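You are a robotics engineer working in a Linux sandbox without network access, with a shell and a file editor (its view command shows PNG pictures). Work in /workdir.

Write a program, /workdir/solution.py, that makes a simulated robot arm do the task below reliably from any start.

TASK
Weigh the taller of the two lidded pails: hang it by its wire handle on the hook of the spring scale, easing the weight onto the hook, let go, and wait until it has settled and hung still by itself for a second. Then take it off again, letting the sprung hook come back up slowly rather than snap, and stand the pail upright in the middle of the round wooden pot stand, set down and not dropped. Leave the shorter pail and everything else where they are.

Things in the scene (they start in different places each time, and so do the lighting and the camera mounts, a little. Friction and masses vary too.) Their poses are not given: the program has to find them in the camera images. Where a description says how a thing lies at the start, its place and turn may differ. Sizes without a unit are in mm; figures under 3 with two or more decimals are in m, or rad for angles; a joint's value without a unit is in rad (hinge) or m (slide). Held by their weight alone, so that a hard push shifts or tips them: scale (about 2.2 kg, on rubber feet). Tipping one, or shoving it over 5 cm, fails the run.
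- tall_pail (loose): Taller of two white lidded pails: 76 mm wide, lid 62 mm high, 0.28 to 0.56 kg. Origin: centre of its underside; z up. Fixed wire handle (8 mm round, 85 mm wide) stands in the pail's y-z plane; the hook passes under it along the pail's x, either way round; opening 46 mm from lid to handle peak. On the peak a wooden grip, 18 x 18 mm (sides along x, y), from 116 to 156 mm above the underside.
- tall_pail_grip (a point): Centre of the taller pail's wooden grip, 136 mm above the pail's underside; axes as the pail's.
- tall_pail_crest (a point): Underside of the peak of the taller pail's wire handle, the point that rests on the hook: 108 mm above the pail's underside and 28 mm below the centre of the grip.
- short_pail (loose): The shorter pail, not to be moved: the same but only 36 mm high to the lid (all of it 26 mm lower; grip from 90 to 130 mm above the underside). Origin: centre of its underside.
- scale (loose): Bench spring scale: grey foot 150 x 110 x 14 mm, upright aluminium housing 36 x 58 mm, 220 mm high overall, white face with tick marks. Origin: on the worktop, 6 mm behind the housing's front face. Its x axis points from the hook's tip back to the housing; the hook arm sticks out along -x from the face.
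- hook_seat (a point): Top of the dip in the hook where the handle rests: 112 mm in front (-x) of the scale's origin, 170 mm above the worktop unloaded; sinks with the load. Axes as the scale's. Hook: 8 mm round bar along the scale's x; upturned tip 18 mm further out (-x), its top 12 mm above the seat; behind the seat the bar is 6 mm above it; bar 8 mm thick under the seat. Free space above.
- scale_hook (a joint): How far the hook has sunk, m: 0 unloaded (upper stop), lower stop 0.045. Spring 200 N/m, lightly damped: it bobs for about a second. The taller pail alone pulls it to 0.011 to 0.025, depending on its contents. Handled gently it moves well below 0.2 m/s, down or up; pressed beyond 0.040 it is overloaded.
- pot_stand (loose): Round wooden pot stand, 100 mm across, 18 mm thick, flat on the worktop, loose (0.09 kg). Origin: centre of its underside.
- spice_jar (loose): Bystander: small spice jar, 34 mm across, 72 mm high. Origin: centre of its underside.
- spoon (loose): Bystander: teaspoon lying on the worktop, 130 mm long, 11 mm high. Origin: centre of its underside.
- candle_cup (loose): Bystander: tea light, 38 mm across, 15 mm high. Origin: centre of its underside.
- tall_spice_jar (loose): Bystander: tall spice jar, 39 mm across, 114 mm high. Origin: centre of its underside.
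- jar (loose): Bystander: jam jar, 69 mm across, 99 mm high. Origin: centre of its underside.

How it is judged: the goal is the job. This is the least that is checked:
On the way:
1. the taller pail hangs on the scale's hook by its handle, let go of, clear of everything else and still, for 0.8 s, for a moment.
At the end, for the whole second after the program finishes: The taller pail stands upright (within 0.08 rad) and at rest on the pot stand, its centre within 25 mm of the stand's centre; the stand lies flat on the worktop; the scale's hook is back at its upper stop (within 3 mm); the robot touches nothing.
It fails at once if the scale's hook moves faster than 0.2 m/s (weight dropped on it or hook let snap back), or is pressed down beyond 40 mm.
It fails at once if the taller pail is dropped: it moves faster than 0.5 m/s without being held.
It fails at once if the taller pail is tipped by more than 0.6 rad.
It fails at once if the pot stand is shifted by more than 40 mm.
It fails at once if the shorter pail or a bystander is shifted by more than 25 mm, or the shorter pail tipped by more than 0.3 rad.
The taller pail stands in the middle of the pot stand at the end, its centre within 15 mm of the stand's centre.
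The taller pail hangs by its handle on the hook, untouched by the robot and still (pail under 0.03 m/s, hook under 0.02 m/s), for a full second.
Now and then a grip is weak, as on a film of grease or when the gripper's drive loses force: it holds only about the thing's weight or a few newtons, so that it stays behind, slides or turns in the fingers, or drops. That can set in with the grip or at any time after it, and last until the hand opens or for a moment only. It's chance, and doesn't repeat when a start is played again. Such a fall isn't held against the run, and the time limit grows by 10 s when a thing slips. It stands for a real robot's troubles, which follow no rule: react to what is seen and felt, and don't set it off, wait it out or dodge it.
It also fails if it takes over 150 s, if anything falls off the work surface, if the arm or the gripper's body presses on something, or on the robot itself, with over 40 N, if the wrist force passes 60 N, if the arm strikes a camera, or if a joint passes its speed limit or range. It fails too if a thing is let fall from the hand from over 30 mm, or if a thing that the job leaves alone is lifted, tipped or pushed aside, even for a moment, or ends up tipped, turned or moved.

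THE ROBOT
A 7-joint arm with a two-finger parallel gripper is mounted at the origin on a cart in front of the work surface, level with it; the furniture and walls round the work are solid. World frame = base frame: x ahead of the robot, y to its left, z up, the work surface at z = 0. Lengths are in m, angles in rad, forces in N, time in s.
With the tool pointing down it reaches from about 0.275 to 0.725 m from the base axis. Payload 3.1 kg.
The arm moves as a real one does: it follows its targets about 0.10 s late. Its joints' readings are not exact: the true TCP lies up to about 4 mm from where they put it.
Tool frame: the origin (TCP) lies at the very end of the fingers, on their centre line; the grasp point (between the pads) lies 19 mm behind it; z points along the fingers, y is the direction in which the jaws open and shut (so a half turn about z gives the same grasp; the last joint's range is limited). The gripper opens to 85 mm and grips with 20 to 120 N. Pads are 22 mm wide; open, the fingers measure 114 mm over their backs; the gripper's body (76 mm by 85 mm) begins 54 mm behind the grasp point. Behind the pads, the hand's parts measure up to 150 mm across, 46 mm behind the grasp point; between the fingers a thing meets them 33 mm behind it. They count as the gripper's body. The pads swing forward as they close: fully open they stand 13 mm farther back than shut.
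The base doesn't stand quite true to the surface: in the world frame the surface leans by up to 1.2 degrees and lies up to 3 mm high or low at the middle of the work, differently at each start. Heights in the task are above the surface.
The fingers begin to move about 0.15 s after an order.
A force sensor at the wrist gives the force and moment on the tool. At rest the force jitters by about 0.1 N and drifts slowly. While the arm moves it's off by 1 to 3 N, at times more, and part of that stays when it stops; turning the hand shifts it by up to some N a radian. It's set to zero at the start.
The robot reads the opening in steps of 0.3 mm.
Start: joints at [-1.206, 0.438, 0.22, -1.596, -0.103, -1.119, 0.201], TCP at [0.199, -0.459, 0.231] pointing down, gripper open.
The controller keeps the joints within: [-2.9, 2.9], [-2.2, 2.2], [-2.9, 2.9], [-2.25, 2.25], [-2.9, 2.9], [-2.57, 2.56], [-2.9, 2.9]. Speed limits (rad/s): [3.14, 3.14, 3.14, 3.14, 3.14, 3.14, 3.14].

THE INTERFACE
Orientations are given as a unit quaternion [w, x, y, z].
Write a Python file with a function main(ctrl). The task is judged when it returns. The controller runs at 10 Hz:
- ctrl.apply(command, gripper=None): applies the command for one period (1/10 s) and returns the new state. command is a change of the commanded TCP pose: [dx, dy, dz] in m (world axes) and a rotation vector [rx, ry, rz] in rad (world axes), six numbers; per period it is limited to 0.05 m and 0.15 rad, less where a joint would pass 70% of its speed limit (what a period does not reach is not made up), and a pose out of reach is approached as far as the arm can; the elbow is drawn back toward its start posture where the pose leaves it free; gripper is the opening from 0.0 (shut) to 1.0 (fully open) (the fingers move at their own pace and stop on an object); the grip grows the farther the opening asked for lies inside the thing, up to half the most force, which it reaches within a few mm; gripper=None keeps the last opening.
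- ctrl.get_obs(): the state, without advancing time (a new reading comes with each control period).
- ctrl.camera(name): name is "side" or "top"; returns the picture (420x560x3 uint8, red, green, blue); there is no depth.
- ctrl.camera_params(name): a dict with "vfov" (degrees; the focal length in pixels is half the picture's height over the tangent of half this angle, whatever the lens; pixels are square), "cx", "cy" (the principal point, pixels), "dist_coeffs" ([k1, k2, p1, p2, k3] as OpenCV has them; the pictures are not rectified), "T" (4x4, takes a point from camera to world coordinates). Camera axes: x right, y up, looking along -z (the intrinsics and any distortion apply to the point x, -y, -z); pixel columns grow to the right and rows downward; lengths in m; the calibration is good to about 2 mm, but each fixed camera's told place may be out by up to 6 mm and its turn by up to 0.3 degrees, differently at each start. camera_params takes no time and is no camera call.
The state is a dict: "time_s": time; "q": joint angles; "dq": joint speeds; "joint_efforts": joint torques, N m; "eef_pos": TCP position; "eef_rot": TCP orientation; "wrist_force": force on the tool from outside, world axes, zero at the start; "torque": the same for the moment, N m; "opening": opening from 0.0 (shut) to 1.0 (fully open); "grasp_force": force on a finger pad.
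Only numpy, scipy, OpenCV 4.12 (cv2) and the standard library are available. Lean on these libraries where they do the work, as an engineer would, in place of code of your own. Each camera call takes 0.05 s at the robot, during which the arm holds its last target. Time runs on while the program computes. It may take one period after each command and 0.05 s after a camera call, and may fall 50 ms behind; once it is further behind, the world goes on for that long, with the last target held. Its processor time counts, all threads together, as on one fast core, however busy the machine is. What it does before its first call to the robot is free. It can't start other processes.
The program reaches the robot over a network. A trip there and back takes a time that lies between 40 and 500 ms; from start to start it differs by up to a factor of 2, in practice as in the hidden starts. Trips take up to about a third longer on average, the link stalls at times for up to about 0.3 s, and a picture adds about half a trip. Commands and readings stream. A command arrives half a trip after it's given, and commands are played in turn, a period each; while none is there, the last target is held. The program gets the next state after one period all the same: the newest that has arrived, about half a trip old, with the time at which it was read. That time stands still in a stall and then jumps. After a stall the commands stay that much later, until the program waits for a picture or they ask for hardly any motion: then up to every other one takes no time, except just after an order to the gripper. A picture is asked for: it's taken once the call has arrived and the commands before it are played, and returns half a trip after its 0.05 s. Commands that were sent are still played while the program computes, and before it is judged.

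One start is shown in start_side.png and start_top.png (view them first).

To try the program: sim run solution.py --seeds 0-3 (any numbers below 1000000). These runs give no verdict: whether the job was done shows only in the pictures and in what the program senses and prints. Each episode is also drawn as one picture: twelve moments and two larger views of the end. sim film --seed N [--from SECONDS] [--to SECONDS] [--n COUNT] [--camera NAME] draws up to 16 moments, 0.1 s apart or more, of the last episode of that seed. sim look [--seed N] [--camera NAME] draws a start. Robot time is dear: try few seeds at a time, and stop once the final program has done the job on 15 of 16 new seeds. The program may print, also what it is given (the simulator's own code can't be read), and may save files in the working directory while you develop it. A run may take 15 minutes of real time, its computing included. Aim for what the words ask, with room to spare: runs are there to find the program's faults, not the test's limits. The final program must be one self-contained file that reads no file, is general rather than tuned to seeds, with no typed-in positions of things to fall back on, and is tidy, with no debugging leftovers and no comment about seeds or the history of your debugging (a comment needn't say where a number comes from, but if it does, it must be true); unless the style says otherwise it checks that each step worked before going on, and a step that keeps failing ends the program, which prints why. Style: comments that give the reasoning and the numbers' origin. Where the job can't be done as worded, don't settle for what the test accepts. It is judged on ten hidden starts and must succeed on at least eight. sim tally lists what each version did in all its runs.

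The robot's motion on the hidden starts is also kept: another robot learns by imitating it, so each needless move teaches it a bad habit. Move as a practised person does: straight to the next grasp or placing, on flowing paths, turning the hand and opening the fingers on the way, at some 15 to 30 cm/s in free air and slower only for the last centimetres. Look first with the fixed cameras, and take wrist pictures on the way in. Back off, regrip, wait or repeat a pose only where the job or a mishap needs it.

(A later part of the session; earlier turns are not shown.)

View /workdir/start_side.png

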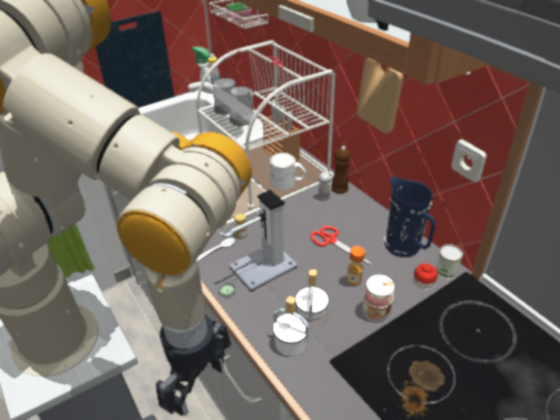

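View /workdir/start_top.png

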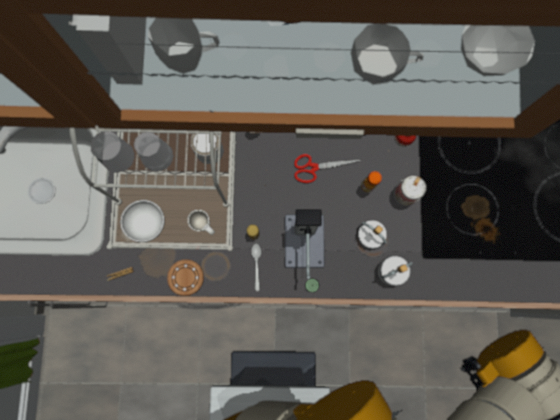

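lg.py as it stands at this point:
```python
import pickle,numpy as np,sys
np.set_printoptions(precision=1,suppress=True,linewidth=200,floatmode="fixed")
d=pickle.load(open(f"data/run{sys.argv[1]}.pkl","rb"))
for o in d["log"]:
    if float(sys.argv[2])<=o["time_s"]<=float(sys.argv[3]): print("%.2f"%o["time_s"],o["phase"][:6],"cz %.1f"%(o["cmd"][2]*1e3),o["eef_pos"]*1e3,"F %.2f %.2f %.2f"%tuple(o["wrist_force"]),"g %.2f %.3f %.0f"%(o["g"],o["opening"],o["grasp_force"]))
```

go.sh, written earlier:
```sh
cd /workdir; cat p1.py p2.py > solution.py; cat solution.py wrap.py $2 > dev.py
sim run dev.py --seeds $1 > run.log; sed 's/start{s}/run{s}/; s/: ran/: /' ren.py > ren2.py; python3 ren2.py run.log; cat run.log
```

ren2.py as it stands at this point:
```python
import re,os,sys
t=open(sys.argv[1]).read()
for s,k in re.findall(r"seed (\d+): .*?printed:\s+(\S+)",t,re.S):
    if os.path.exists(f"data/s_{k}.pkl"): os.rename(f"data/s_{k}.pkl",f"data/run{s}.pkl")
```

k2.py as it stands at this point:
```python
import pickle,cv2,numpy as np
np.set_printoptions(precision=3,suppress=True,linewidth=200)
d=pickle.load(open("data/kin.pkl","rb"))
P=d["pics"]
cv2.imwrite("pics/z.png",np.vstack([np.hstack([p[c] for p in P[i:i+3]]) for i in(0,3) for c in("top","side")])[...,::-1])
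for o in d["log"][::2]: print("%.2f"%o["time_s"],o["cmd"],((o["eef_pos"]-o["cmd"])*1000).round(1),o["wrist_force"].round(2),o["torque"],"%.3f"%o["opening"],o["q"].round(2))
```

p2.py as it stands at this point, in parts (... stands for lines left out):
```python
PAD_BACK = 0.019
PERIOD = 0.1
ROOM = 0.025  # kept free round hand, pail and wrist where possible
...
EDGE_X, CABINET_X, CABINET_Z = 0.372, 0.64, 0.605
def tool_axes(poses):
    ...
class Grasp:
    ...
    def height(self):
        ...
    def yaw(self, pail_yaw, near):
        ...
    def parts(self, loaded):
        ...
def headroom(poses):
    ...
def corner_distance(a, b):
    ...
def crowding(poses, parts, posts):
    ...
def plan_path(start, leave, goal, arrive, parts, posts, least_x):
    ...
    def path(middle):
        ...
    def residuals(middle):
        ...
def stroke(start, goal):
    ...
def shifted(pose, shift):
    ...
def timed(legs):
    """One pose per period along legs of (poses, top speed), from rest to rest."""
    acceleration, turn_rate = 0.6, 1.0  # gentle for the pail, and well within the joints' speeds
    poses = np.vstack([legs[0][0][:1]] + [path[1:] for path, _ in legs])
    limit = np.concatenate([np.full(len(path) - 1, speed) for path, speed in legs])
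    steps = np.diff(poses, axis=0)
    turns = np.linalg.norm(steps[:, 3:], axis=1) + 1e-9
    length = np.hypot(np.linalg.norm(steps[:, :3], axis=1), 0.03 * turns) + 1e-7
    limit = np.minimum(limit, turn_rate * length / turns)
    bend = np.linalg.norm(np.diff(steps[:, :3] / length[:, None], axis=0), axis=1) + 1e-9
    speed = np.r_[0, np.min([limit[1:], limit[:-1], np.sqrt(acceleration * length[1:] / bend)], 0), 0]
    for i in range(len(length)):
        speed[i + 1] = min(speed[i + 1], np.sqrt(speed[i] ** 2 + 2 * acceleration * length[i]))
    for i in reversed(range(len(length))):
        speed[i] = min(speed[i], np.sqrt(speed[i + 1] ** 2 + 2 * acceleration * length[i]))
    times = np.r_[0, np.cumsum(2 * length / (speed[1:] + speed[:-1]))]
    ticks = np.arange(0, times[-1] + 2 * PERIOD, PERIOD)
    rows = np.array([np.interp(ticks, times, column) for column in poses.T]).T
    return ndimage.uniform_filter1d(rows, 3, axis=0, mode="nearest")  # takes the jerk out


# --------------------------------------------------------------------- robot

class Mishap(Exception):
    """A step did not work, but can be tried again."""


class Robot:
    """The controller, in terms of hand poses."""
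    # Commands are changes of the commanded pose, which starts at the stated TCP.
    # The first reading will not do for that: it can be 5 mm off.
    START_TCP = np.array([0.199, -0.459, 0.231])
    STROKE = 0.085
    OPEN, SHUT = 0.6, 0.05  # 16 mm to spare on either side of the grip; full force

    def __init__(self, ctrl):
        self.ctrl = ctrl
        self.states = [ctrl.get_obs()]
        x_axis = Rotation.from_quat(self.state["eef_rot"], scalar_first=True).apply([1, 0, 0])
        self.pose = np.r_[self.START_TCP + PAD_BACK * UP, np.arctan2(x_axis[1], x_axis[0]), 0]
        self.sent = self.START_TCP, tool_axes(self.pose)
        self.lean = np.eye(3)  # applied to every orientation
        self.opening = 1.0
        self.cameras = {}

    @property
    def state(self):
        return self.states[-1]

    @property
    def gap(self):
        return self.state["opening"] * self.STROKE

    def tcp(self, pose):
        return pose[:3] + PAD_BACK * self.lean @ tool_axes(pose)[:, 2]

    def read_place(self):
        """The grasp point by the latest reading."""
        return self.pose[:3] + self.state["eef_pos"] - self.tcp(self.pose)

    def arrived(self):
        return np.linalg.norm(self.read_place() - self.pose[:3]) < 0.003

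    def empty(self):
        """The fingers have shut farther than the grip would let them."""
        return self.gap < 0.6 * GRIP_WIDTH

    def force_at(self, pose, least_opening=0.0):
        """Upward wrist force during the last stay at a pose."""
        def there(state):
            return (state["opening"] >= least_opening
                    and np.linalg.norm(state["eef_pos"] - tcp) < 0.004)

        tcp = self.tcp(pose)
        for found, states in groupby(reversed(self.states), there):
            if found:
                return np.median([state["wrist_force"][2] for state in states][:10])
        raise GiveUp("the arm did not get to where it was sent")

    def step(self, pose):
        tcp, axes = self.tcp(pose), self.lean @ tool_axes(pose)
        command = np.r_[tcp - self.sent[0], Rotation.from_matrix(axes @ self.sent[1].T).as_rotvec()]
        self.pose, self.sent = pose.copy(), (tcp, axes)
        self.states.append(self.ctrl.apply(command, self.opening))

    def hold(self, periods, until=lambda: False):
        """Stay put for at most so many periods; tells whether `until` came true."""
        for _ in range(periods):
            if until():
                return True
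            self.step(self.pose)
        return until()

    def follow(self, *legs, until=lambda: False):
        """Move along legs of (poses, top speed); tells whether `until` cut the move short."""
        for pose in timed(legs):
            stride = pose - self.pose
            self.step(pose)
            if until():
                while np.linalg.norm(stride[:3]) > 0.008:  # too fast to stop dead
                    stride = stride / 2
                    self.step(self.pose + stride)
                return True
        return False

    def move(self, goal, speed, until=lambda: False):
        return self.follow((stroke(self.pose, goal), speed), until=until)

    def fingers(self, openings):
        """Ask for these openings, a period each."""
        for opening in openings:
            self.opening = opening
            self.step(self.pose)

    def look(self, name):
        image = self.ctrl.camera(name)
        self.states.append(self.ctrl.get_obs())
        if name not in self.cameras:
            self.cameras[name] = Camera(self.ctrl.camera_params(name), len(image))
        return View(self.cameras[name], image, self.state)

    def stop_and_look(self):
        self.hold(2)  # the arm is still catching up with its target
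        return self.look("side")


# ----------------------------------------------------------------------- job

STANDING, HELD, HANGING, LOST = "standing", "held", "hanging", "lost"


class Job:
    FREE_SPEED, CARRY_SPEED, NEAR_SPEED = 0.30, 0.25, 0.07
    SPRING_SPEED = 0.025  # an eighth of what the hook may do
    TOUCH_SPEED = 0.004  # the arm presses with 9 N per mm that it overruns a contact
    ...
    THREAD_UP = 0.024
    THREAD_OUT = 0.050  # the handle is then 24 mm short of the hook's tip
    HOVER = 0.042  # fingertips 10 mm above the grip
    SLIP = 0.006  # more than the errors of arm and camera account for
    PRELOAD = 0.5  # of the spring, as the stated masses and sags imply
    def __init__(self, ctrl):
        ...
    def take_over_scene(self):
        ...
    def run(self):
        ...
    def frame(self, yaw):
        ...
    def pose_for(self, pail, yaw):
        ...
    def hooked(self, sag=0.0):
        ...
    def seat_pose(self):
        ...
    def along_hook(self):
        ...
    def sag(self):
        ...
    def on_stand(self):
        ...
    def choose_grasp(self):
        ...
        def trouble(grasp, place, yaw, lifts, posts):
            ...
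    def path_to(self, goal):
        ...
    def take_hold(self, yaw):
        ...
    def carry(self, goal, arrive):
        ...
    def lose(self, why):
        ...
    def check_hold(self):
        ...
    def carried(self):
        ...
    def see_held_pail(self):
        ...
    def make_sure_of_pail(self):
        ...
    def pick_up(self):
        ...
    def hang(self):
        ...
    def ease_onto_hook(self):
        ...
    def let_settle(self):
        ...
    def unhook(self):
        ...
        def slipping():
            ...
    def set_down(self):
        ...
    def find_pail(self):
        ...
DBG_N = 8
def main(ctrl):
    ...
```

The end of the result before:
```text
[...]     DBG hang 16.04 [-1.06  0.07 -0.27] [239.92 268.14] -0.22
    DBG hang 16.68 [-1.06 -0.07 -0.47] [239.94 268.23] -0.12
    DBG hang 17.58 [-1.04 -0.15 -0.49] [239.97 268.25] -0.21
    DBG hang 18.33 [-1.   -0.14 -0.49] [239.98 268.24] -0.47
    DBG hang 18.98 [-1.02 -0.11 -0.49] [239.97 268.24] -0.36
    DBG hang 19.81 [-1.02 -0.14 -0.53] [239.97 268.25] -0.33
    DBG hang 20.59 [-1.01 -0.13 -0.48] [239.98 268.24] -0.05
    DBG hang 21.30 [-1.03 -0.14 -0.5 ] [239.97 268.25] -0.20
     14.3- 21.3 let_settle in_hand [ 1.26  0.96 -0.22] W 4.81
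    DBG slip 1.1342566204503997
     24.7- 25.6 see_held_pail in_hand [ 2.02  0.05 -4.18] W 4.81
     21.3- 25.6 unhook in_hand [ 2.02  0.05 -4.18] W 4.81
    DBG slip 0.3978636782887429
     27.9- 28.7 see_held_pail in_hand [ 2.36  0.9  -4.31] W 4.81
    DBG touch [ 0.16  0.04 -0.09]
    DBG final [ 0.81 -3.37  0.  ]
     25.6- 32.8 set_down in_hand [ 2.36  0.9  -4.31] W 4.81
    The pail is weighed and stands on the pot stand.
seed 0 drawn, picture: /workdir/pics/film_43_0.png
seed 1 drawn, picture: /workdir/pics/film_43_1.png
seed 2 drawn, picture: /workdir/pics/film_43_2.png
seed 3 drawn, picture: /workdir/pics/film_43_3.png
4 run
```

```bash
cd /workdir; cat > pf.py <<'E'
import pickle,numpy as np,sys,cv2
rows=[]
for s in sys.argv[1:]:
    L=pickle.load(open(f"data/run{s}.pkl","rb"))["log"];im=np.full((330,1900,3),255,np.uint8);t=np.array([o["time_s"] for o in L]);k=1880/max(t[-1],33)
    for f in range(-7,4): cv2.line(im,(0,100-30*f),(1900,100-30*f),(150,)*3 if f==0 else (225,)*3)
    for x in range(0,int(t[-1])+1,2): cv2.putText(im,str(x),(int(x*k),325),0,.4,0)
    for y,c in (([100-30*o["wrist_force"][2] for o in L],(0,0,220)),([330-(o["eef_pos"][2]-.11)*2500 for o in L],(200,80,0)),([320-60*o["opening"] for o in L],(0,150,0)),([320-o["grasp_force"]*.5 for o in L],(150,0,150))):
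        P=np.c_[t*k,y].astype(np.int32);cv2.polylines(im,[P],0,c,1,cv2.LINE_AA)
        for p in P: cv2.circle(im,tuple(p.tolist()),1,c,-1)
    cv2.putText(im,s,(5,20),0,.7,0);rows.append(im)
cv2.imwrite("pics/z.png",np.vstack(rows))
E
python3 pf.py 0 1 2 3
```

View /workdir/pics/z.png

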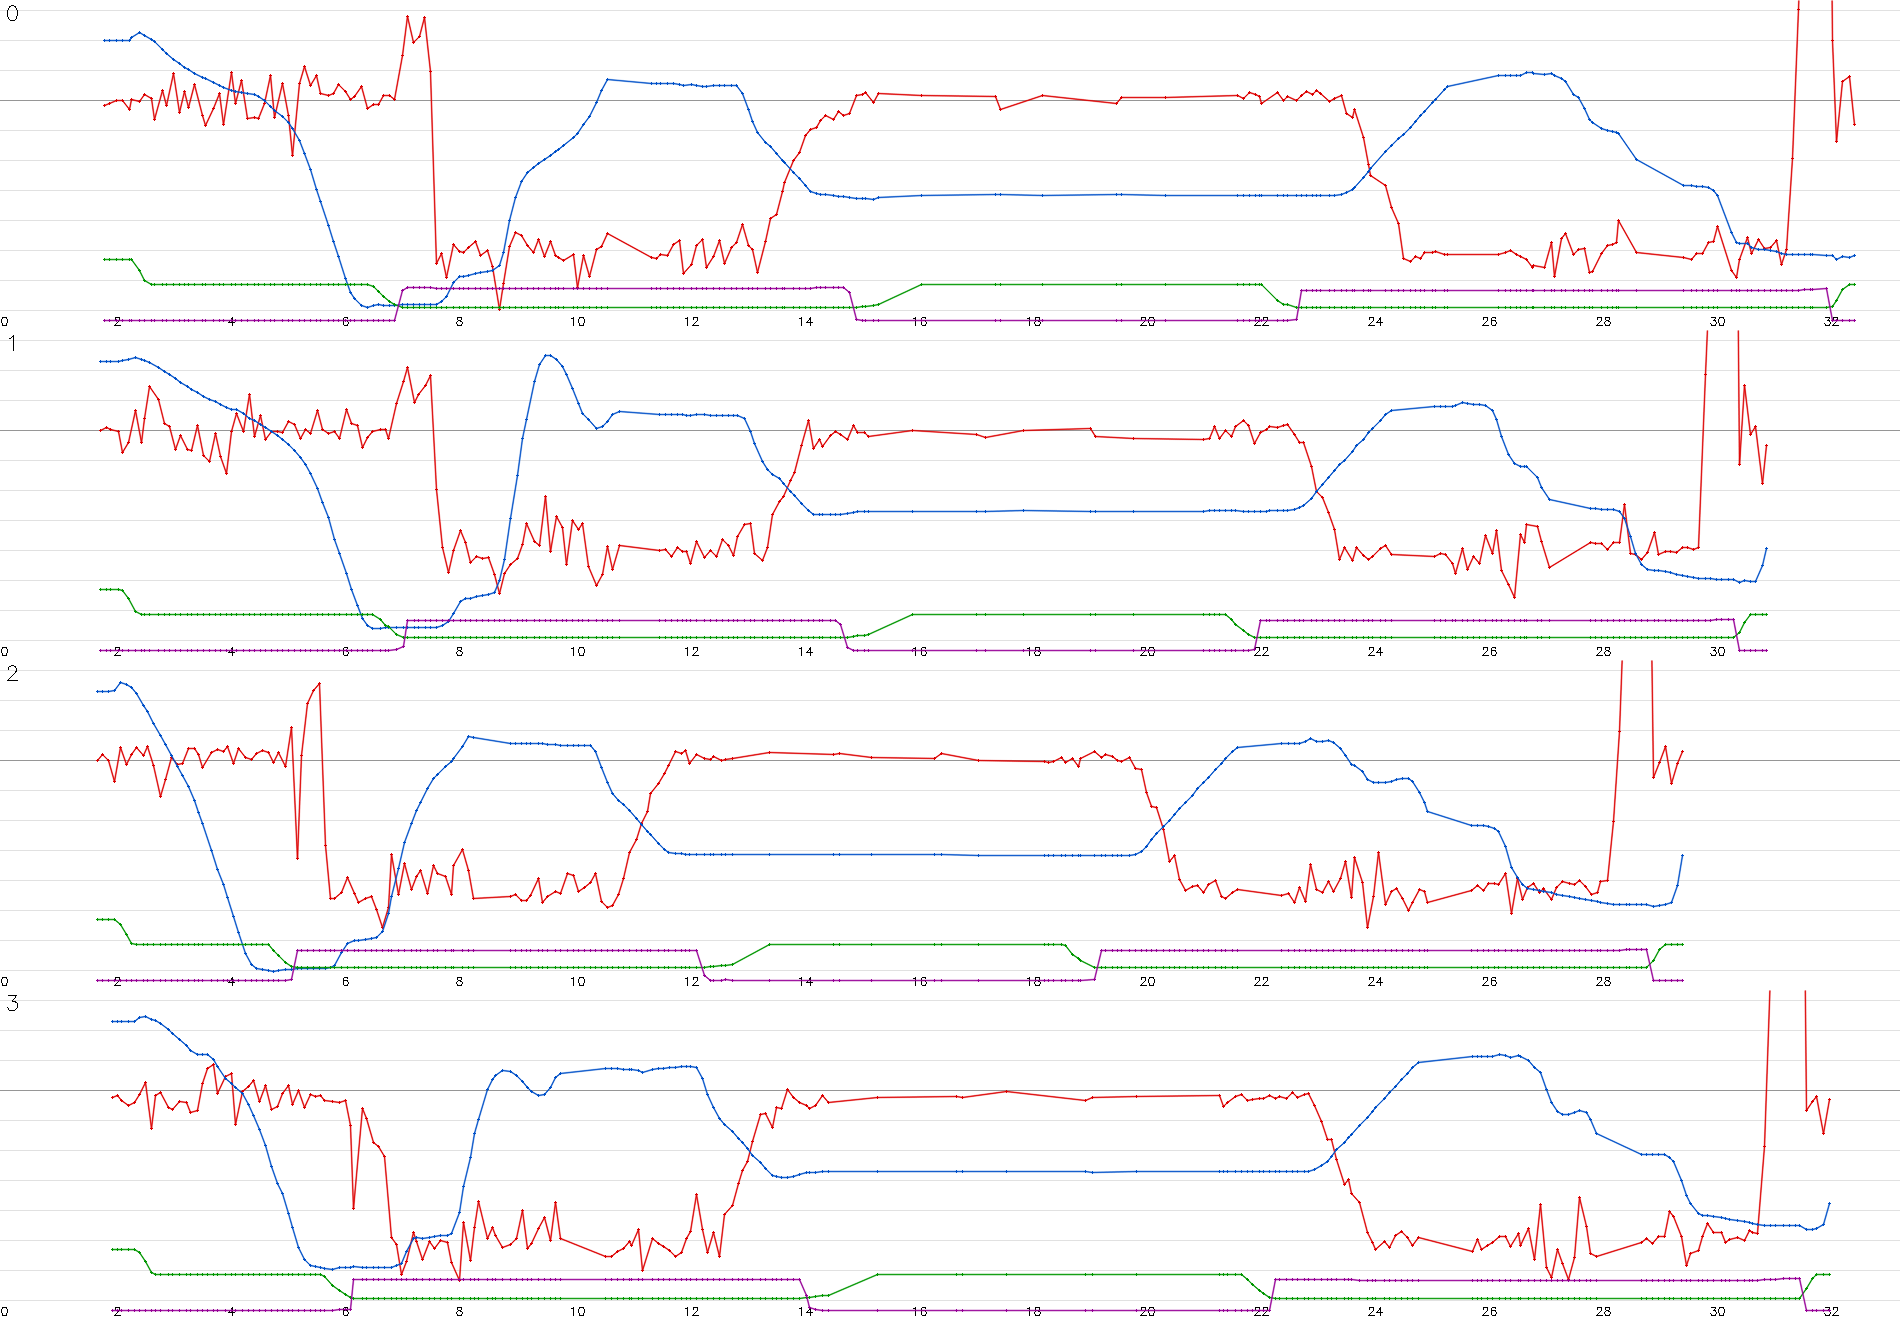

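```bash
cd /workdir; sed -i 's/^DBG_N = 8/DBG_N = 0/; s/TOUCH_SPEED = 0.004/TOUCH_SPEED = 0.003/' p2.py; for s in 5 10 20 21 23 30; do bash go.sh $s | grep -v -E "^1 run|unhook|let_settle|ease_onto"; done
```

```text
seed 5: ran (31.01 s, 0.76 s of it while the program computed)
  peaks (forces smoothed over 0.04 s; joint_speed as a share of its limit): {'wrist_N': 15.88, 'joint_speed': 0.54}
  printed:
    0.361200
      1.2-  6.8 pick_up in_hand [ 0.  0. -0.] W 3.28
    DBG slip 2.0413657421763096
      9.2- 10.2 see_held_pail in_hand [-1.53 -1.89 -0.45] W 3.28
    DBG W 3.5983757856756267 3.7873267448317867
    DBG hook z 3.3628965727171556
    DBG hang 14.69 [-0.72  0.85  0.6 ] [232.95 256.35] 0.38
    DBG hang 15.55 [-0.36  0.92  0.81] [233.05 256.23] 0.19
    DBG hang 16.27 [-0.43  0.86  0.74] [233.04 256.27] 0.16
    DBG slip 1.5986193701470892
     19.5- 20.4 see_held_pail in_hand [-1.98 -1.26 -2.69] W 3.79
    DBG slip 0.1861877497501968
     23.4- 24.3 see_held_pail in_hand [-2.99 -1.5  -2.73] W 3.79
    DBG touch [-0.08  0.14 -2.1 ]
    DBG final [ 0.07 -3.22  0.  ]
     20.4- 29.5 set_down in_hand [-2.99 -1.5  -2.73] W 3.79
    The pail is weighed and stands on the pot stand.
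seed 5 drawn, picture: /workdir/pics/film_44_5.png
seed 10: ran (31.12 s, 0.73 s of it while the program computed)
  peaks (forces smoothed over 0.04 s; joint_speed as a share of its limit): {'wrist_N': 14.54, 'joint_speed': 0.33}
  printed:
    0.392905
      1.1-  7.3 pick_up in_hand [0. 0. 0.] W 4.64
    DBG slip -1.8093805230196685
      9.7- 10.7 see_held_pail in_hand [-1.    2.    0.39] W 4.64
    DBG W 5.281834498284726 5.462387894967265
    DBG hook z 1.622068574583038
    DBG hang 15.78 [-2.41  1.45  0.21] [245.9 260.8] 0.55
    DBG hang 16.53 [-2.12  1.78  0.54] [245.93 260.59] 0.16
    DBG hang 17.13 [-2.21  1.33  0.25] [245.98 260.79] 0.09
    DBG slip 2.3561784657252782
     20.7- 21.6 see_held_pail in_hand [-0.31  0.15 -1.55] W 5.46
    DBG slip -1.1689650822581041
     23.9- 24.8 see_held_pail in_hand [ 0.23  2.83 -1.24] W 5.46
    DBG touch [-0.18  0.22 -1.  ]
    DBG final [-1.69 -0.84  0.  ]
     21.6- 29.6 set_down in_hand [ 0.23  2.83 -1.24] W 5.46
    The pail is weighed and stands on the pot stand.
seed 10 drawn, picture: /workdir/pics/film_45_10.png
seed 20: ran (30.92 s, 0.85 s of it while the program computed)
  peaks (forces smoothed over 0.04 s; joint_speed as a share of its limit): {'wrist_N': 18.17, 'joint_speed': 0.29}
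  printed:
    0.373649
      1.4-  7.7 pick_up in_hand [-0.  0. -0.] W 2.49
    DBG slip 3.34431381992252
      9.9- 11.0 see_held_pail in_hand [-0.95 -3.62 -0.82] W 2.49
    DBG W 3.099339634929287 3.134355789779391
    DBG hook z 4.69800572562412
    DBG hang 15.88 [ 0.48 -0.06  0.32] [268.66 238.32] -0.10
    DBG hang 16.73 [0.44 0.   0.33] [268.64 238.3 ] -0.03
    DBG hang 17.60 [0.43 0.02 0.32] [268.63 238.31] 0.15
    DBG slip 1.6227977187845273
     20.8- 21.9 see_held_pail in_hand [ 0.07 -3.13 -4.81] W 3.13
    DBG slip 1.8406731052214644
     24.2- 25.4 see_held_pail in_hand [ 0.92 -6.2  -5.35] W 3.13
    DBG touch [-1.43 -0.84  1.63]
    DBG final [1.18 2.58 0.  ]
     21.9- 29.3 set_down in_hand [ 0.92 -6.2  -5.35] W 3.13
    The pail is weighed and stands on the pot stand.
seed 20 drawn, picture: /workdir/pics/film_46_20.png
seed 21: ran (31.89 s, 0.73 s of it while the program computed)
  peaks (forces smoothed over 0.04 s; joint_speed as a share of its limit): {'wrist_N': 15.64, 'joint_speed': 0.24}
  printed:
    0.409040
      1.1-  7.9 pick_up in_hand [-0.  0.  0.] W 2.98
    DBG slip -0.3089093532896714
      9.7- 10.7 see_held_pail in_hand [-0.26  0.81  0.06] W 2.98
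    DBG W 2.9969260041956853 3.279801427431215
    DBG hook z 0.8277661486959711
    DBG hang 15.45 [-0.81 -1.1  -0.79] [241.81 279.18] 0.12
    DBG hang 16.27 [-0.11 -0.29  0.14] [241.88 278.62] 0.29
    DBG hang 16.97 [-0.26 -0.49 -0.07] [241.87 278.75] 0.04
    DBG hang 17.84 [-0.37 -0.7  -0.26] [241.87 278.87] 0.14
    DBG slip -0.620632199861415
     20.9- 21.9 see_held_pail in_hand [-1.48  0.23 -1.15] W 3.28
    DBG slip -1.2198250121432317
     24.6- 25.6 see_held_pail in_hand [ 0.01 -1.53 -0.76] W 3.28
    DBG touch [-0.35  0.11 -0.96]
    DBG final [ 0.74 -3.62  0.  ]
     21.9- 30.4 set_down in_hand [ 0.01 -1.53 -0.76] W 3.28
    The pail is weighed and stands on the pot stand.
seed 21 drawn, picture: /workdir/pics/film_47_21.png
seed 23: ran (31.1 s, 0.67 s of it while the program computed)
  peaks (forces smoothed over 0.04 s; joint_speed as a share of its limit): {'wrist_N': 33.53, 'joint_speed': 0.52}
  printed:
    0.357462
      1.2-  7.3 pick_up in_hand [0. 0. 0.] W 4.24
    DBG slip -1.2318682645968415
     10.1- 11.1 see_held_pail in_hand [0.81 0.77 0.3 ] W 4.24
    DBG W 3.94938175777766 4.210285832466075
    DBG hook z 2.6025566064784496
    DBG hang 16.22 [ 0.11 -0.55 -0.22] [247.83 224.92] 0.12
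    DBG hang 17.11 [ 0.19 -0.21  0.2 ] [247.8  224.73] -0.06
    DBG hang 17.84 [ 0.19 -0.28  0.18] [247.81 224.75] 0.04
    DBG slip -1.9928495420650505
     21.2- 22.1 see_held_pail in_hand [ 1.28  1.52 -1.16] W 4.21
    DBG slip -0.12799297317724057
     24.9- 25.9 see_held_pail in_hand [ 0.73  0.51 -1.13] W 4.21
    DBG touch [-0.04  0.32  2.28]
    DBG final [0.29 0.48 0.  ]
     22.1- 29.6 set_down in_hand [ 0.73  0.51 -1.13] W 4.21
    The pail is weighed and stands on the pot stand.
seed 23 drawn, picture: /workdir/pics/film_48_23.png
seed 30: ran (14.42 s, 0.63 s of it while the program computed)
  peaks (forces smoothed over 0.04 s; joint_speed as a share of its limit): {'wrist_N': 4.13, 'joint_speed': 0.7}
  printed:
    0.330025
      1.0-  7.9 pick_up in_hand [-0.  0. -0.] W 2.57
    DBG slip 4.724887359833049
     10.7- 11.5 see_held_pail in_hand [-5.32 -0.23 -0.76] W 2.57
    Giving up: the arm did not get to where it was sent.
seed 30 drawn, picture: /workdir/pics/film_49_30.png
```

```bash
cd /workdir; python3 lg.py 23 25.9 28.5; python3 - <<'E'
import pickle,numpy as np,glob,solution as S
np.set_printoptions(precision=2,suppress=True,linewidth=200)
for o in pickle.load(open("data/run30.pkl","rb"))["log"]:
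    if 8<o["time_s"]<11.9: print("%.2f"%o["time_s"],(o["cmd"]*1e3).round(),(o["eef_pos"]*1e3).round(),o["q"],o["dq"])
for s in (0,1,2,3,5,10,20,21,23,30):
    d=pickle.load(open(f"data/run{s}.pkl","rb"));L=d["log"]
    print(s,"qmax",np.abs([o["q"] for o in L]).max(0),"dq",np.abs([o["dq"] for o in L]).max(0))
    C={c:S.Camera(d[c+"_p"],420) for c in("top","side")};V=[S.View(C[n],im,o) for n,im,o,_ in d["pics"]];sc=S.Scene(V[0],V[1])
    for v in V[1:]:
        m=S.match_collar(v);r,p=v.collar;e=S.solve(lambda d:np.r_[d,m.residuals(r,p+.005*d)],np.zeros(3))*5;print("   ",e.round(1),m.support(r,p+e/1e3),end="")
    print()
E
```

View /workdir/pics/film_48_23.png

```text
26.02 see_he cz 176.1 [ 477.9 -341.8  177.4] F -0.53 0.53 -4.04 g 0.05 0.201 59
26.06 see_he cz 172.8 [ 477.8 -341.8  177.4] F -0.73 0.38 -3.97 g 0.05 0.201 59
26.22 see_he cz 167.2 [ 477.7 -341.6  177.2] F -0.64 0.29 -3.94 g 0.05 0.201 59
26.30 see_he cz 160.6 [ 477.7 -341.6  177.2] F -0.59 0.30 -3.94 g 0.05 0.201 59
26.42 see_he cz 155.8 [ 477.8 -341.8  177.3] F -0.46 0.26 -4.06 g 0.05 0.201 59
26.51 see_he cz 153.3 [ 478.0 -341.8  177.2] F -0.53 0.38 -3.61 g 0.05 0.201 59
26.62 see_he cz 152.7 [ 478.1 -342.0  176.3] F -0.73 0.35 -3.64 g 0.05 0.201 59
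26.69 see_he cz 152.4 [ 478.5 -342.3  174.4] F -0.43 0.05 -3.13 g 0.05 0.201 59
26.79 see_he cz 152.1 [ 478.2 -341.9  168.1] F -0.48 0.01 -3.51 g 0.05 0.201 59
26.89 see_he cz 151.8 [ 477.8 -341.3  160.7] F -0.55 0.85 -4.68 g 0.05 0.201 59
27.01 see_he cz 151.5 [ 477.6 -340.9  154.9] F -0.54 0.63 -4.81 g 0.05 0.201 59
27.09 see_he cz 151.2 [ 477.9 -340.9  153.3] F -0.49 0.61 -4.18 g 0.05 0.201 59
27.18 see_he cz 150.9 [ 478.3 -340.8  152.9] F -0.88 0.32 -3.83 g 0.05 0.201 59
27.30 see_he cz 150.6 [ 478.6 -340.4  152.5] F -0.70 0.53 -4.01 g 0.05 0.201 59
27.42 see_he cz 150.3 [ 478.5 -340.5  152.1] F -0.65 0.33 -4.09 g 0.05 0.201 59
27.46 see_he cz 150.0 [ 478.5 -340.5  151.9] F -0.53 0.25 -4.11 g 0.05 0.201 59
27.53 see_he cz 149.7 [ 478.4 -340.5  151.6] F -0.38 0.24 -4.12 g 0.05 0.201 59
27.69 see_he cz 149.4 [ 478.6 -340.7  151.4] F -1.23 1.90 1.26 g 0.05 0.201 59
27.81 see_he cz 151.4 [ 478.8 -340.7  151.3] F -2.42 3.42 8.10 g 0.60 0.201 60
27.91 see_he cz 151.4 [ 479.0 -340.8  151.3] F -3.92 4.70 12.75 g 0.60 0.201 61
28.01 see_he cz 151.4 [ 479.2 -340.9  151.3] F -5.23 6.02 18.41 g 0.60 0.201 62
28.08 see_he cz 152.4 [ 479.3 -341.1  151.3] F -5.96 6.63 22.10 g 0.60 0.201 62
28.13 see_he cz 156.4 [ 479.4 -341.1  151.3] F -6.79 7.07 24.01 g 0.60 0.201 63
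28.31 see_he cz 165.0 [ 479.7 -341.3  151.3] F -8.23 9.19 32.04 g 0.60 0.201 64
28.34 see_he cz 176.1 [ 479.7 -341.4  151.3] F -7.65 8.54 29.70 g 0.60 0.201 63
28.44 see_he cz 185.8 [ 478.6 -340.9  149.5] F -0.76 0.41 -1.08 g 0.60 0.297 0
8.06 [479. 290. 134.] [479. 291. 133.] [ 0.81  0.67  0.02 -1.73 -0.5  -0.72  1.7 ] [ 0.02  0.    0.    0.    0.02 -0.   -0.01]
8.11 [479. 289. 138.] [478. 291. 133.] [ 0.82  0.67  0.02 -1.73 -0.5  -0.72  1.7 ] [ 0.02 -0.   -0.01  0.01  0.02 -0.   -0.01]
8.26 [478. 284. 145.] [479. 291. 133.] [ 0.82  0.67  0.02 -1.73 -0.5  -0.72  1.7 ] [ 0.01 -0.   -0.02  0.01  0.01 -0.   -0.01]
8.35 [475. 273. 152.] [479. 291. 134.] [ 0.82  0.67  0.01 -1.72 -0.5  -0.72  1.7 ] [ 0.01  0.   -0.02  0.01  0.01 -0.   -0.01]
8.43 [471. 256. 158.] [479. 291. 134.] [ 0.82  0.67  0.01 -1.72 -0.5  -0.72  1.69] [ 0.01  0.   -0.02  0.01  0.01 -0.   -0.01]
8.55 [466. 234. 162.] [479. 290. 134.] [ 0.82  0.67  0.01 -1.72 -0.5  -0.73  1.69] [ 0.   -0.   -0.01  0.01  0.03 -0.04 -0.04]
8.63 [461. 210. 164.] [478. 289. 135.] [ 0.82  0.67  0.01 -1.72 -0.49 -0.73  1.69] [ 0.   -0.06 -0.   -0.01  0.05 -0.07 -0.07]
8.73 [455. 186. 165.] [478. 289. 141.] [ 0.82  0.66  0.01 -1.72 -0.49 -0.74  1.68] [ 0.   -0.18 -0.02 -0.01  0.06 -0.05 -0.12]
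8.83 [450. 162. 166.] [477. 284. 150.] [ 0.82  0.63  0.01 -1.74 -0.48 -0.74  1.66] [-0.04 -0.27 -0.08 -0.25  0.08  0.   -0.17]
8.95 [445. 138. 167.] [471. 263. 158.] [ 0.81  0.6  -0.01 -1.78 -0.47 -0.73  1.64] [-0.11 -0.32 -0.17 -0.44  0.05  0.23 -0.26]
9.03 [439. 114. 168.] [468. 246. 162.] [ 0.8   0.57 -0.02 -1.82 -0.47 -0.7   1.61] [-0.12 -0.35 -0.2  -0.55  0.02  0.34 -0.34]
9.15 [434.  90. 169.] [462. 219. 166.] [ 0.78  0.53 -0.05 -1.89 -0.47 -0.65  1.56] [-0.18 -0.35 -0.22 -0.64 -0.    0.47 -0.49]
9.26 [428.  66. 170.] [455. 193. 167.] [ 0.76  0.49 -0.07 -1.96 -0.47 -0.6   1.5 ] [-0.24 -0.35 -0.19 -0.66 -0.02  0.54 -0.65]
9.34 [422.  42. 171.] [451. 173. 168.] [ 0.74  0.46 -0.09 -2.01 -0.47 -0.55  1.44] [-0.31 -0.35 -0.17 -0.64 -0.08  0.57 -0.77]
9.47 [417.  19. 173.] [444. 142. 169.] [ 0.69  0.42 -0.1  -2.09 -0.48 -0.48  1.33] [-0.46 -0.36 -0.08 -0.61 -0.04  0.56 -1.02]
9.57 [412.  -5. 175.] [439. 118. 170.] [ 0.64  0.38 -0.11 -2.15 -0.48 -0.43  1.22] [-0.58 -0.37 -0.02 -0.56  0.    0.51 -1.3 ]
9.63 [407. -29. 178.] [436. 102. 171.] [ 0.6   0.36 -0.11 -2.19 -0.48 -0.39  1.13] [-0.64 -0.35 -0.01 -0.47  0.23  0.48 -1.51]
9.75 [404. -54. 181.] [429.  74. 172.] [ 0.52  0.32 -0.12 -2.23 -0.41 -0.35  0.91] [-0.6  -0.26 -0.12 -0.22  0.81  0.29 -2.05]
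9.86 [402. -78. 186.] [423.  51. 173.] [ 0.46  0.3  -0.13 -2.24 -0.31 -0.33  0.68] [-0.56 -0.17 -0.08 -0.    1.06  0.09 -2.17]
9.93 [ 402. -102.  191.] [420.  36. 174.] [ 0.42  0.29 -0.13 -2.24 -0.23 -0.33  0.52] [-0.7  -0.19  0.02 -0.    1.04 -0.01 -2.19]
10.06 [ 403. -126.  196.] [415.  11. 176.] [ 0.31  0.26 -0.11 -2.24 -0.1  -0.33  0.24] [-1.08 -0.27  0.34 -0.    0.95 -0.17 -2.19]
10.15 [ 406. -147.  201.] [409. -10. 177.] [ 0.19  0.23 -0.07 -2.24 -0.02 -0.35  0.04] [-1.36 -0.29  0.52  0.    0.86 -0.29 -2.12]
10.27 [ 410. -163.  206.] [404. -37. 181.] [ 0.02  0.2  -0.01 -2.23  0.07 -0.4  -0.2 ] [-1.43 -0.22  0.52  0.13  0.7  -0.41 -1.89]
10.36 [ 413. -172.  208.] [402. -60. 185.] [-0.1   0.19  0.03 -2.21  0.13 -0.44 -0.36] [-1.22 -0.09  0.3   0.28  0.59 -0.47 -1.62]
10.46 [ 416. -177.  210.] [402. -85. 190.] [-0.21  0.18  0.05 -2.18  0.18 -0.48 -0.51] [-0.97  0.02  0.13  0.38  0.42 -0.48 -1.26]
10.56 [ 418. -178.  210.] [ 403. -109.  197.] [-0.29  0.19  0.06 -2.14  0.22 -0.53 -0.62] [-0.76  0.04  0.04  0.44  0.25 -0.44 -0.91]
10.66 [ 418. -178.  210.] [ 406. -130.  203.] [-0.36  0.19  0.06 -2.09  0.23 -0.57 -0.69] [-0.57  0.12  0.01  0.42  0.13 -0.39 -0.6 ]
10.74 [ 418. -178.  210.] [ 409. -145.  207.] [-0.4   0.21  0.07 -2.06  0.24 -0.6  -0.74] [-0.42  0.13  0.02  0.37  0.06 -0.31 -0.4 ]
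10.86 [ 418. -178.  210.] [ 413. -159.  211.] [-0.44  0.22  0.07 -2.02  0.25 -0.63 -0.77] [-0.21  0.11  0.03  0.25  0.   -0.17 -0.15]
11.59 [ 419. -178.  210.] [ 421. -164.  209.] [-0.46  0.24  0.08 -1.99  0.24 -0.65 -0.78] [-0.    0.    0.    0.   -0.02  0.   -0.  ]
11.71 [ 422. -177.  211.] [ 421. -164.  209.] [-0.46  0.24  0.08 -1.99  0.24 -0.65 -0.78] [-0.  0.  0.  0. -0. -0. -0.]
11.82 [ 428. -175.  211.] [ 421. -164.  209.] [-0.46  0.24  0.08 -1.99  0.24 -0.65 -0.78] [-0.  0.  0. -0. -0.  0. -0.]
0 qmax [1.21 0.68 0.59 1.8  0.31 1.13 1.17] dq [0.52 0.28 0.29 0.48 0.22 0.22 1.13]
    [-0.4 -0.8  1.1] 30    [ 1.3 -1.1 -1.2] 30    [ 1.4 -1.5 -1.8] 30    [ 1.3 -1.5 -1.9] 30    [ 1.4 -1.6 -2. ] 30    [ 1.5 -1.4 -1.9] 30    [ 1.3 -1.5 -2. ] 30    [ 1.2 -1.5 -2.1] 30    [ 1.5 -1.4 -1.8] 30    [ 1.4 -1.5 -2. ] 30    [ 1.3 -1.6 -1.6] 30    [ 1.5 -1.7 -1.6] 30    [-0.5 -1.3 -0.4] 30    [ 0.  -1.7 -0.8] 30
1 qmax [1.21 0.65 0.59 2.17 0.33 1.12 0.8 ] dq [0.57 0.47 0.28 0.61 0.28 0.26 0.53]
    [-0.4 -0.1  0.5] 29    [ 0.1 -1.1 -1.9] 30    [ 0.7 -1.4 -2.4] 30    [ 0.5 -1.5 -2.3] 30    [ 0.6 -1.3 -2.4] 30    [ 0.6 -1.5 -2.1] 30    [ 0.7 -1.5 -2. ] 30    [ 0.7 -1.5 -2.4] 30    [ 0.6 -1.3 -2.3] 30    [ 0.7 -1.4 -2.4] 30    [ 0.6 -1.4 -2.6] 31    [ 0.6 -1.4 -2.3] 30    [ 0.5 -1.4 -0.2] 30    [ 0.2 -1.4 -1. ] 30
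2 qmax [1.22 0.71 0.47 1.91 0.28 1.14 1.54] dq [0.55 0.44 0.27 0.58 0.25 0.27 0.81]
    [ 0.1 -0.2  0.4] 29    [ 0.6  0.2 -0.5] 30    [0.9 0.1 0.3] 31    [0.8 0.  0.3] 31    [ 0.8 -0.   0.4] 31    [0.8 0.  0.4] 31    [ 0.6 -0.2  0. ] 31    [0.7 0.2 0.2] 31    [0.8 0.2 0.2] 31    [ 0.8 -0.   0.2] 31    [0.9 0.  0. ] 31    [ 0.6 -0.   0.2] 31    [2.2 0.4 0.2] 29    [2.3 0.1 0.7] 30
3 qmax [1.22 0.8  0.3  1.93 0.49 1.14 2.61] dq [0.58 0.42 0.47 0.59 0.35 0.41 1.03]
    [-0.8 -1.7  3.2] 28    [ 1.6 -0.9 -1.4] 30    [ 2.  -1.5 -2.5] 31    [ 2.  -1.2 -2.6] 31    [ 2.1 -1.1 -3.2] 30    [ 1.8 -1.6 -2.3] 31    [ 1.7 -1.7 -2.4] 31    [ 2.  -1.5 -2.5] 31    [ 1.8 -1.8 -2.1] 31    [ 1.8 -1.8 -2.5] 31    [ 1.9 -1.6 -2.3] 31    [ 1.9 -1.  -2.7] 31    [ 2.1 -1.2 -3.1] 29    [ 1.8 -1.3 -2.8] 30
5 qmax [1.21 0.77 0.24 2.24 0.46 1.13 1.67] dq [1.25 0.55 0.93 0.86 0.62 0.52 1.69]
    [-0.3  0.3 -0.4] 30    [ 1.4 -0.1 -1.7] 30    [ 1.7 -0.2 -1.9] 30    [ 1.9 -0.1 -2. ] 26    [ 1.6 -0.4 -1.7] 29    [ 1.4 -0.3 -1.7] 30    [ 1.  -0.3 -0.8] 28    [ 1.7 -0.8 -1.3] 27
10 qmax [1.21 0.82 0.32 1.79 0.59 1.28 2.42] dq [0.65 0.41 0.5  0.6  0.48 0.63 1.03]
    [-0.   1.1 -1.1] 29    [ 3.4 -0.5  0.3] 31    [ 1.5 -0.7 -1.2] 29    [ 1.5 -0.6 -1. ] 29    [ 1.5 -0.7 -1.2] 29    [ 1.6 -0.8 -1.3] 30    [ 0.2 -0.2 -1. ] 31    [ 0.4 -0.8 -1. ] 31
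20 qmax [1.21 0.65 0.56 1.91 0.2  1.12 1.03] dq [0.56 0.31 0.24 0.47 0.18 0.3  0.89]
    [-0.1 -0.2 -0.2] 30    [ 0.2 -0.4 -1.5] 30    [ 0.9 -1.  -1.9] 31    [ 1.  -1.  -1.9] 31    [ 0.9 -1.1 -2. ] 31    [ 1.  -0.8 -2.4] 31    [ 1.1 -1.2 -2.9] 31    [ 1.  -0.8 -2.9] 31
21 qmax [1.21 0.68 0.57 2.01 0.33 1.12 1.14] dq [0.45 0.47 0.2  0.7  0.2  0.26 0.75]
    [-0.1  0.8 -1.2] 29    [ 0.4 -0.7 -3.2] 27    [ 0.9 -0.9 -2.7] 31    [ 0.6 -0.9 -2.9] 29    [ 0.7 -0.9 -2.9] 28    [ 0.8 -0.9 -3. ] 29    [ 1.  -0.7 -2.7] 29    [ 2.  -1.5 -3.4] 27    [ 2.5 -1.5 -3.9] 26
23 qmax [1.21 0.96 0.34 2.23 0.69 1.15 1.86] dq [1.31 0.65 0.49 1.06 0.82 0.74 1.63]
    [-0.3  0.1 -0.8] 30    [ 2.5 -0.3  0.4] 31    [ 2.3 -0.4  0.1] 31    [ 2.2 -0.4  0.3] 31    [ 2.3 -0.3  0. ] 31    [ 2.4 -0.5  0.1] 30    [ 1.1 -0.7  1.6] 30    [ 0.5 -1.   0.5] 30
30 qmax [1.21 0.69 0.22 2.24 0.56 1.12 1.75] dq [1.81 0.44 0.8  0.67 1.06 0.57 2.19]
    [-0.1  0.6 -0.4] 30    [-0.5  0.5 -0.1] 30
```

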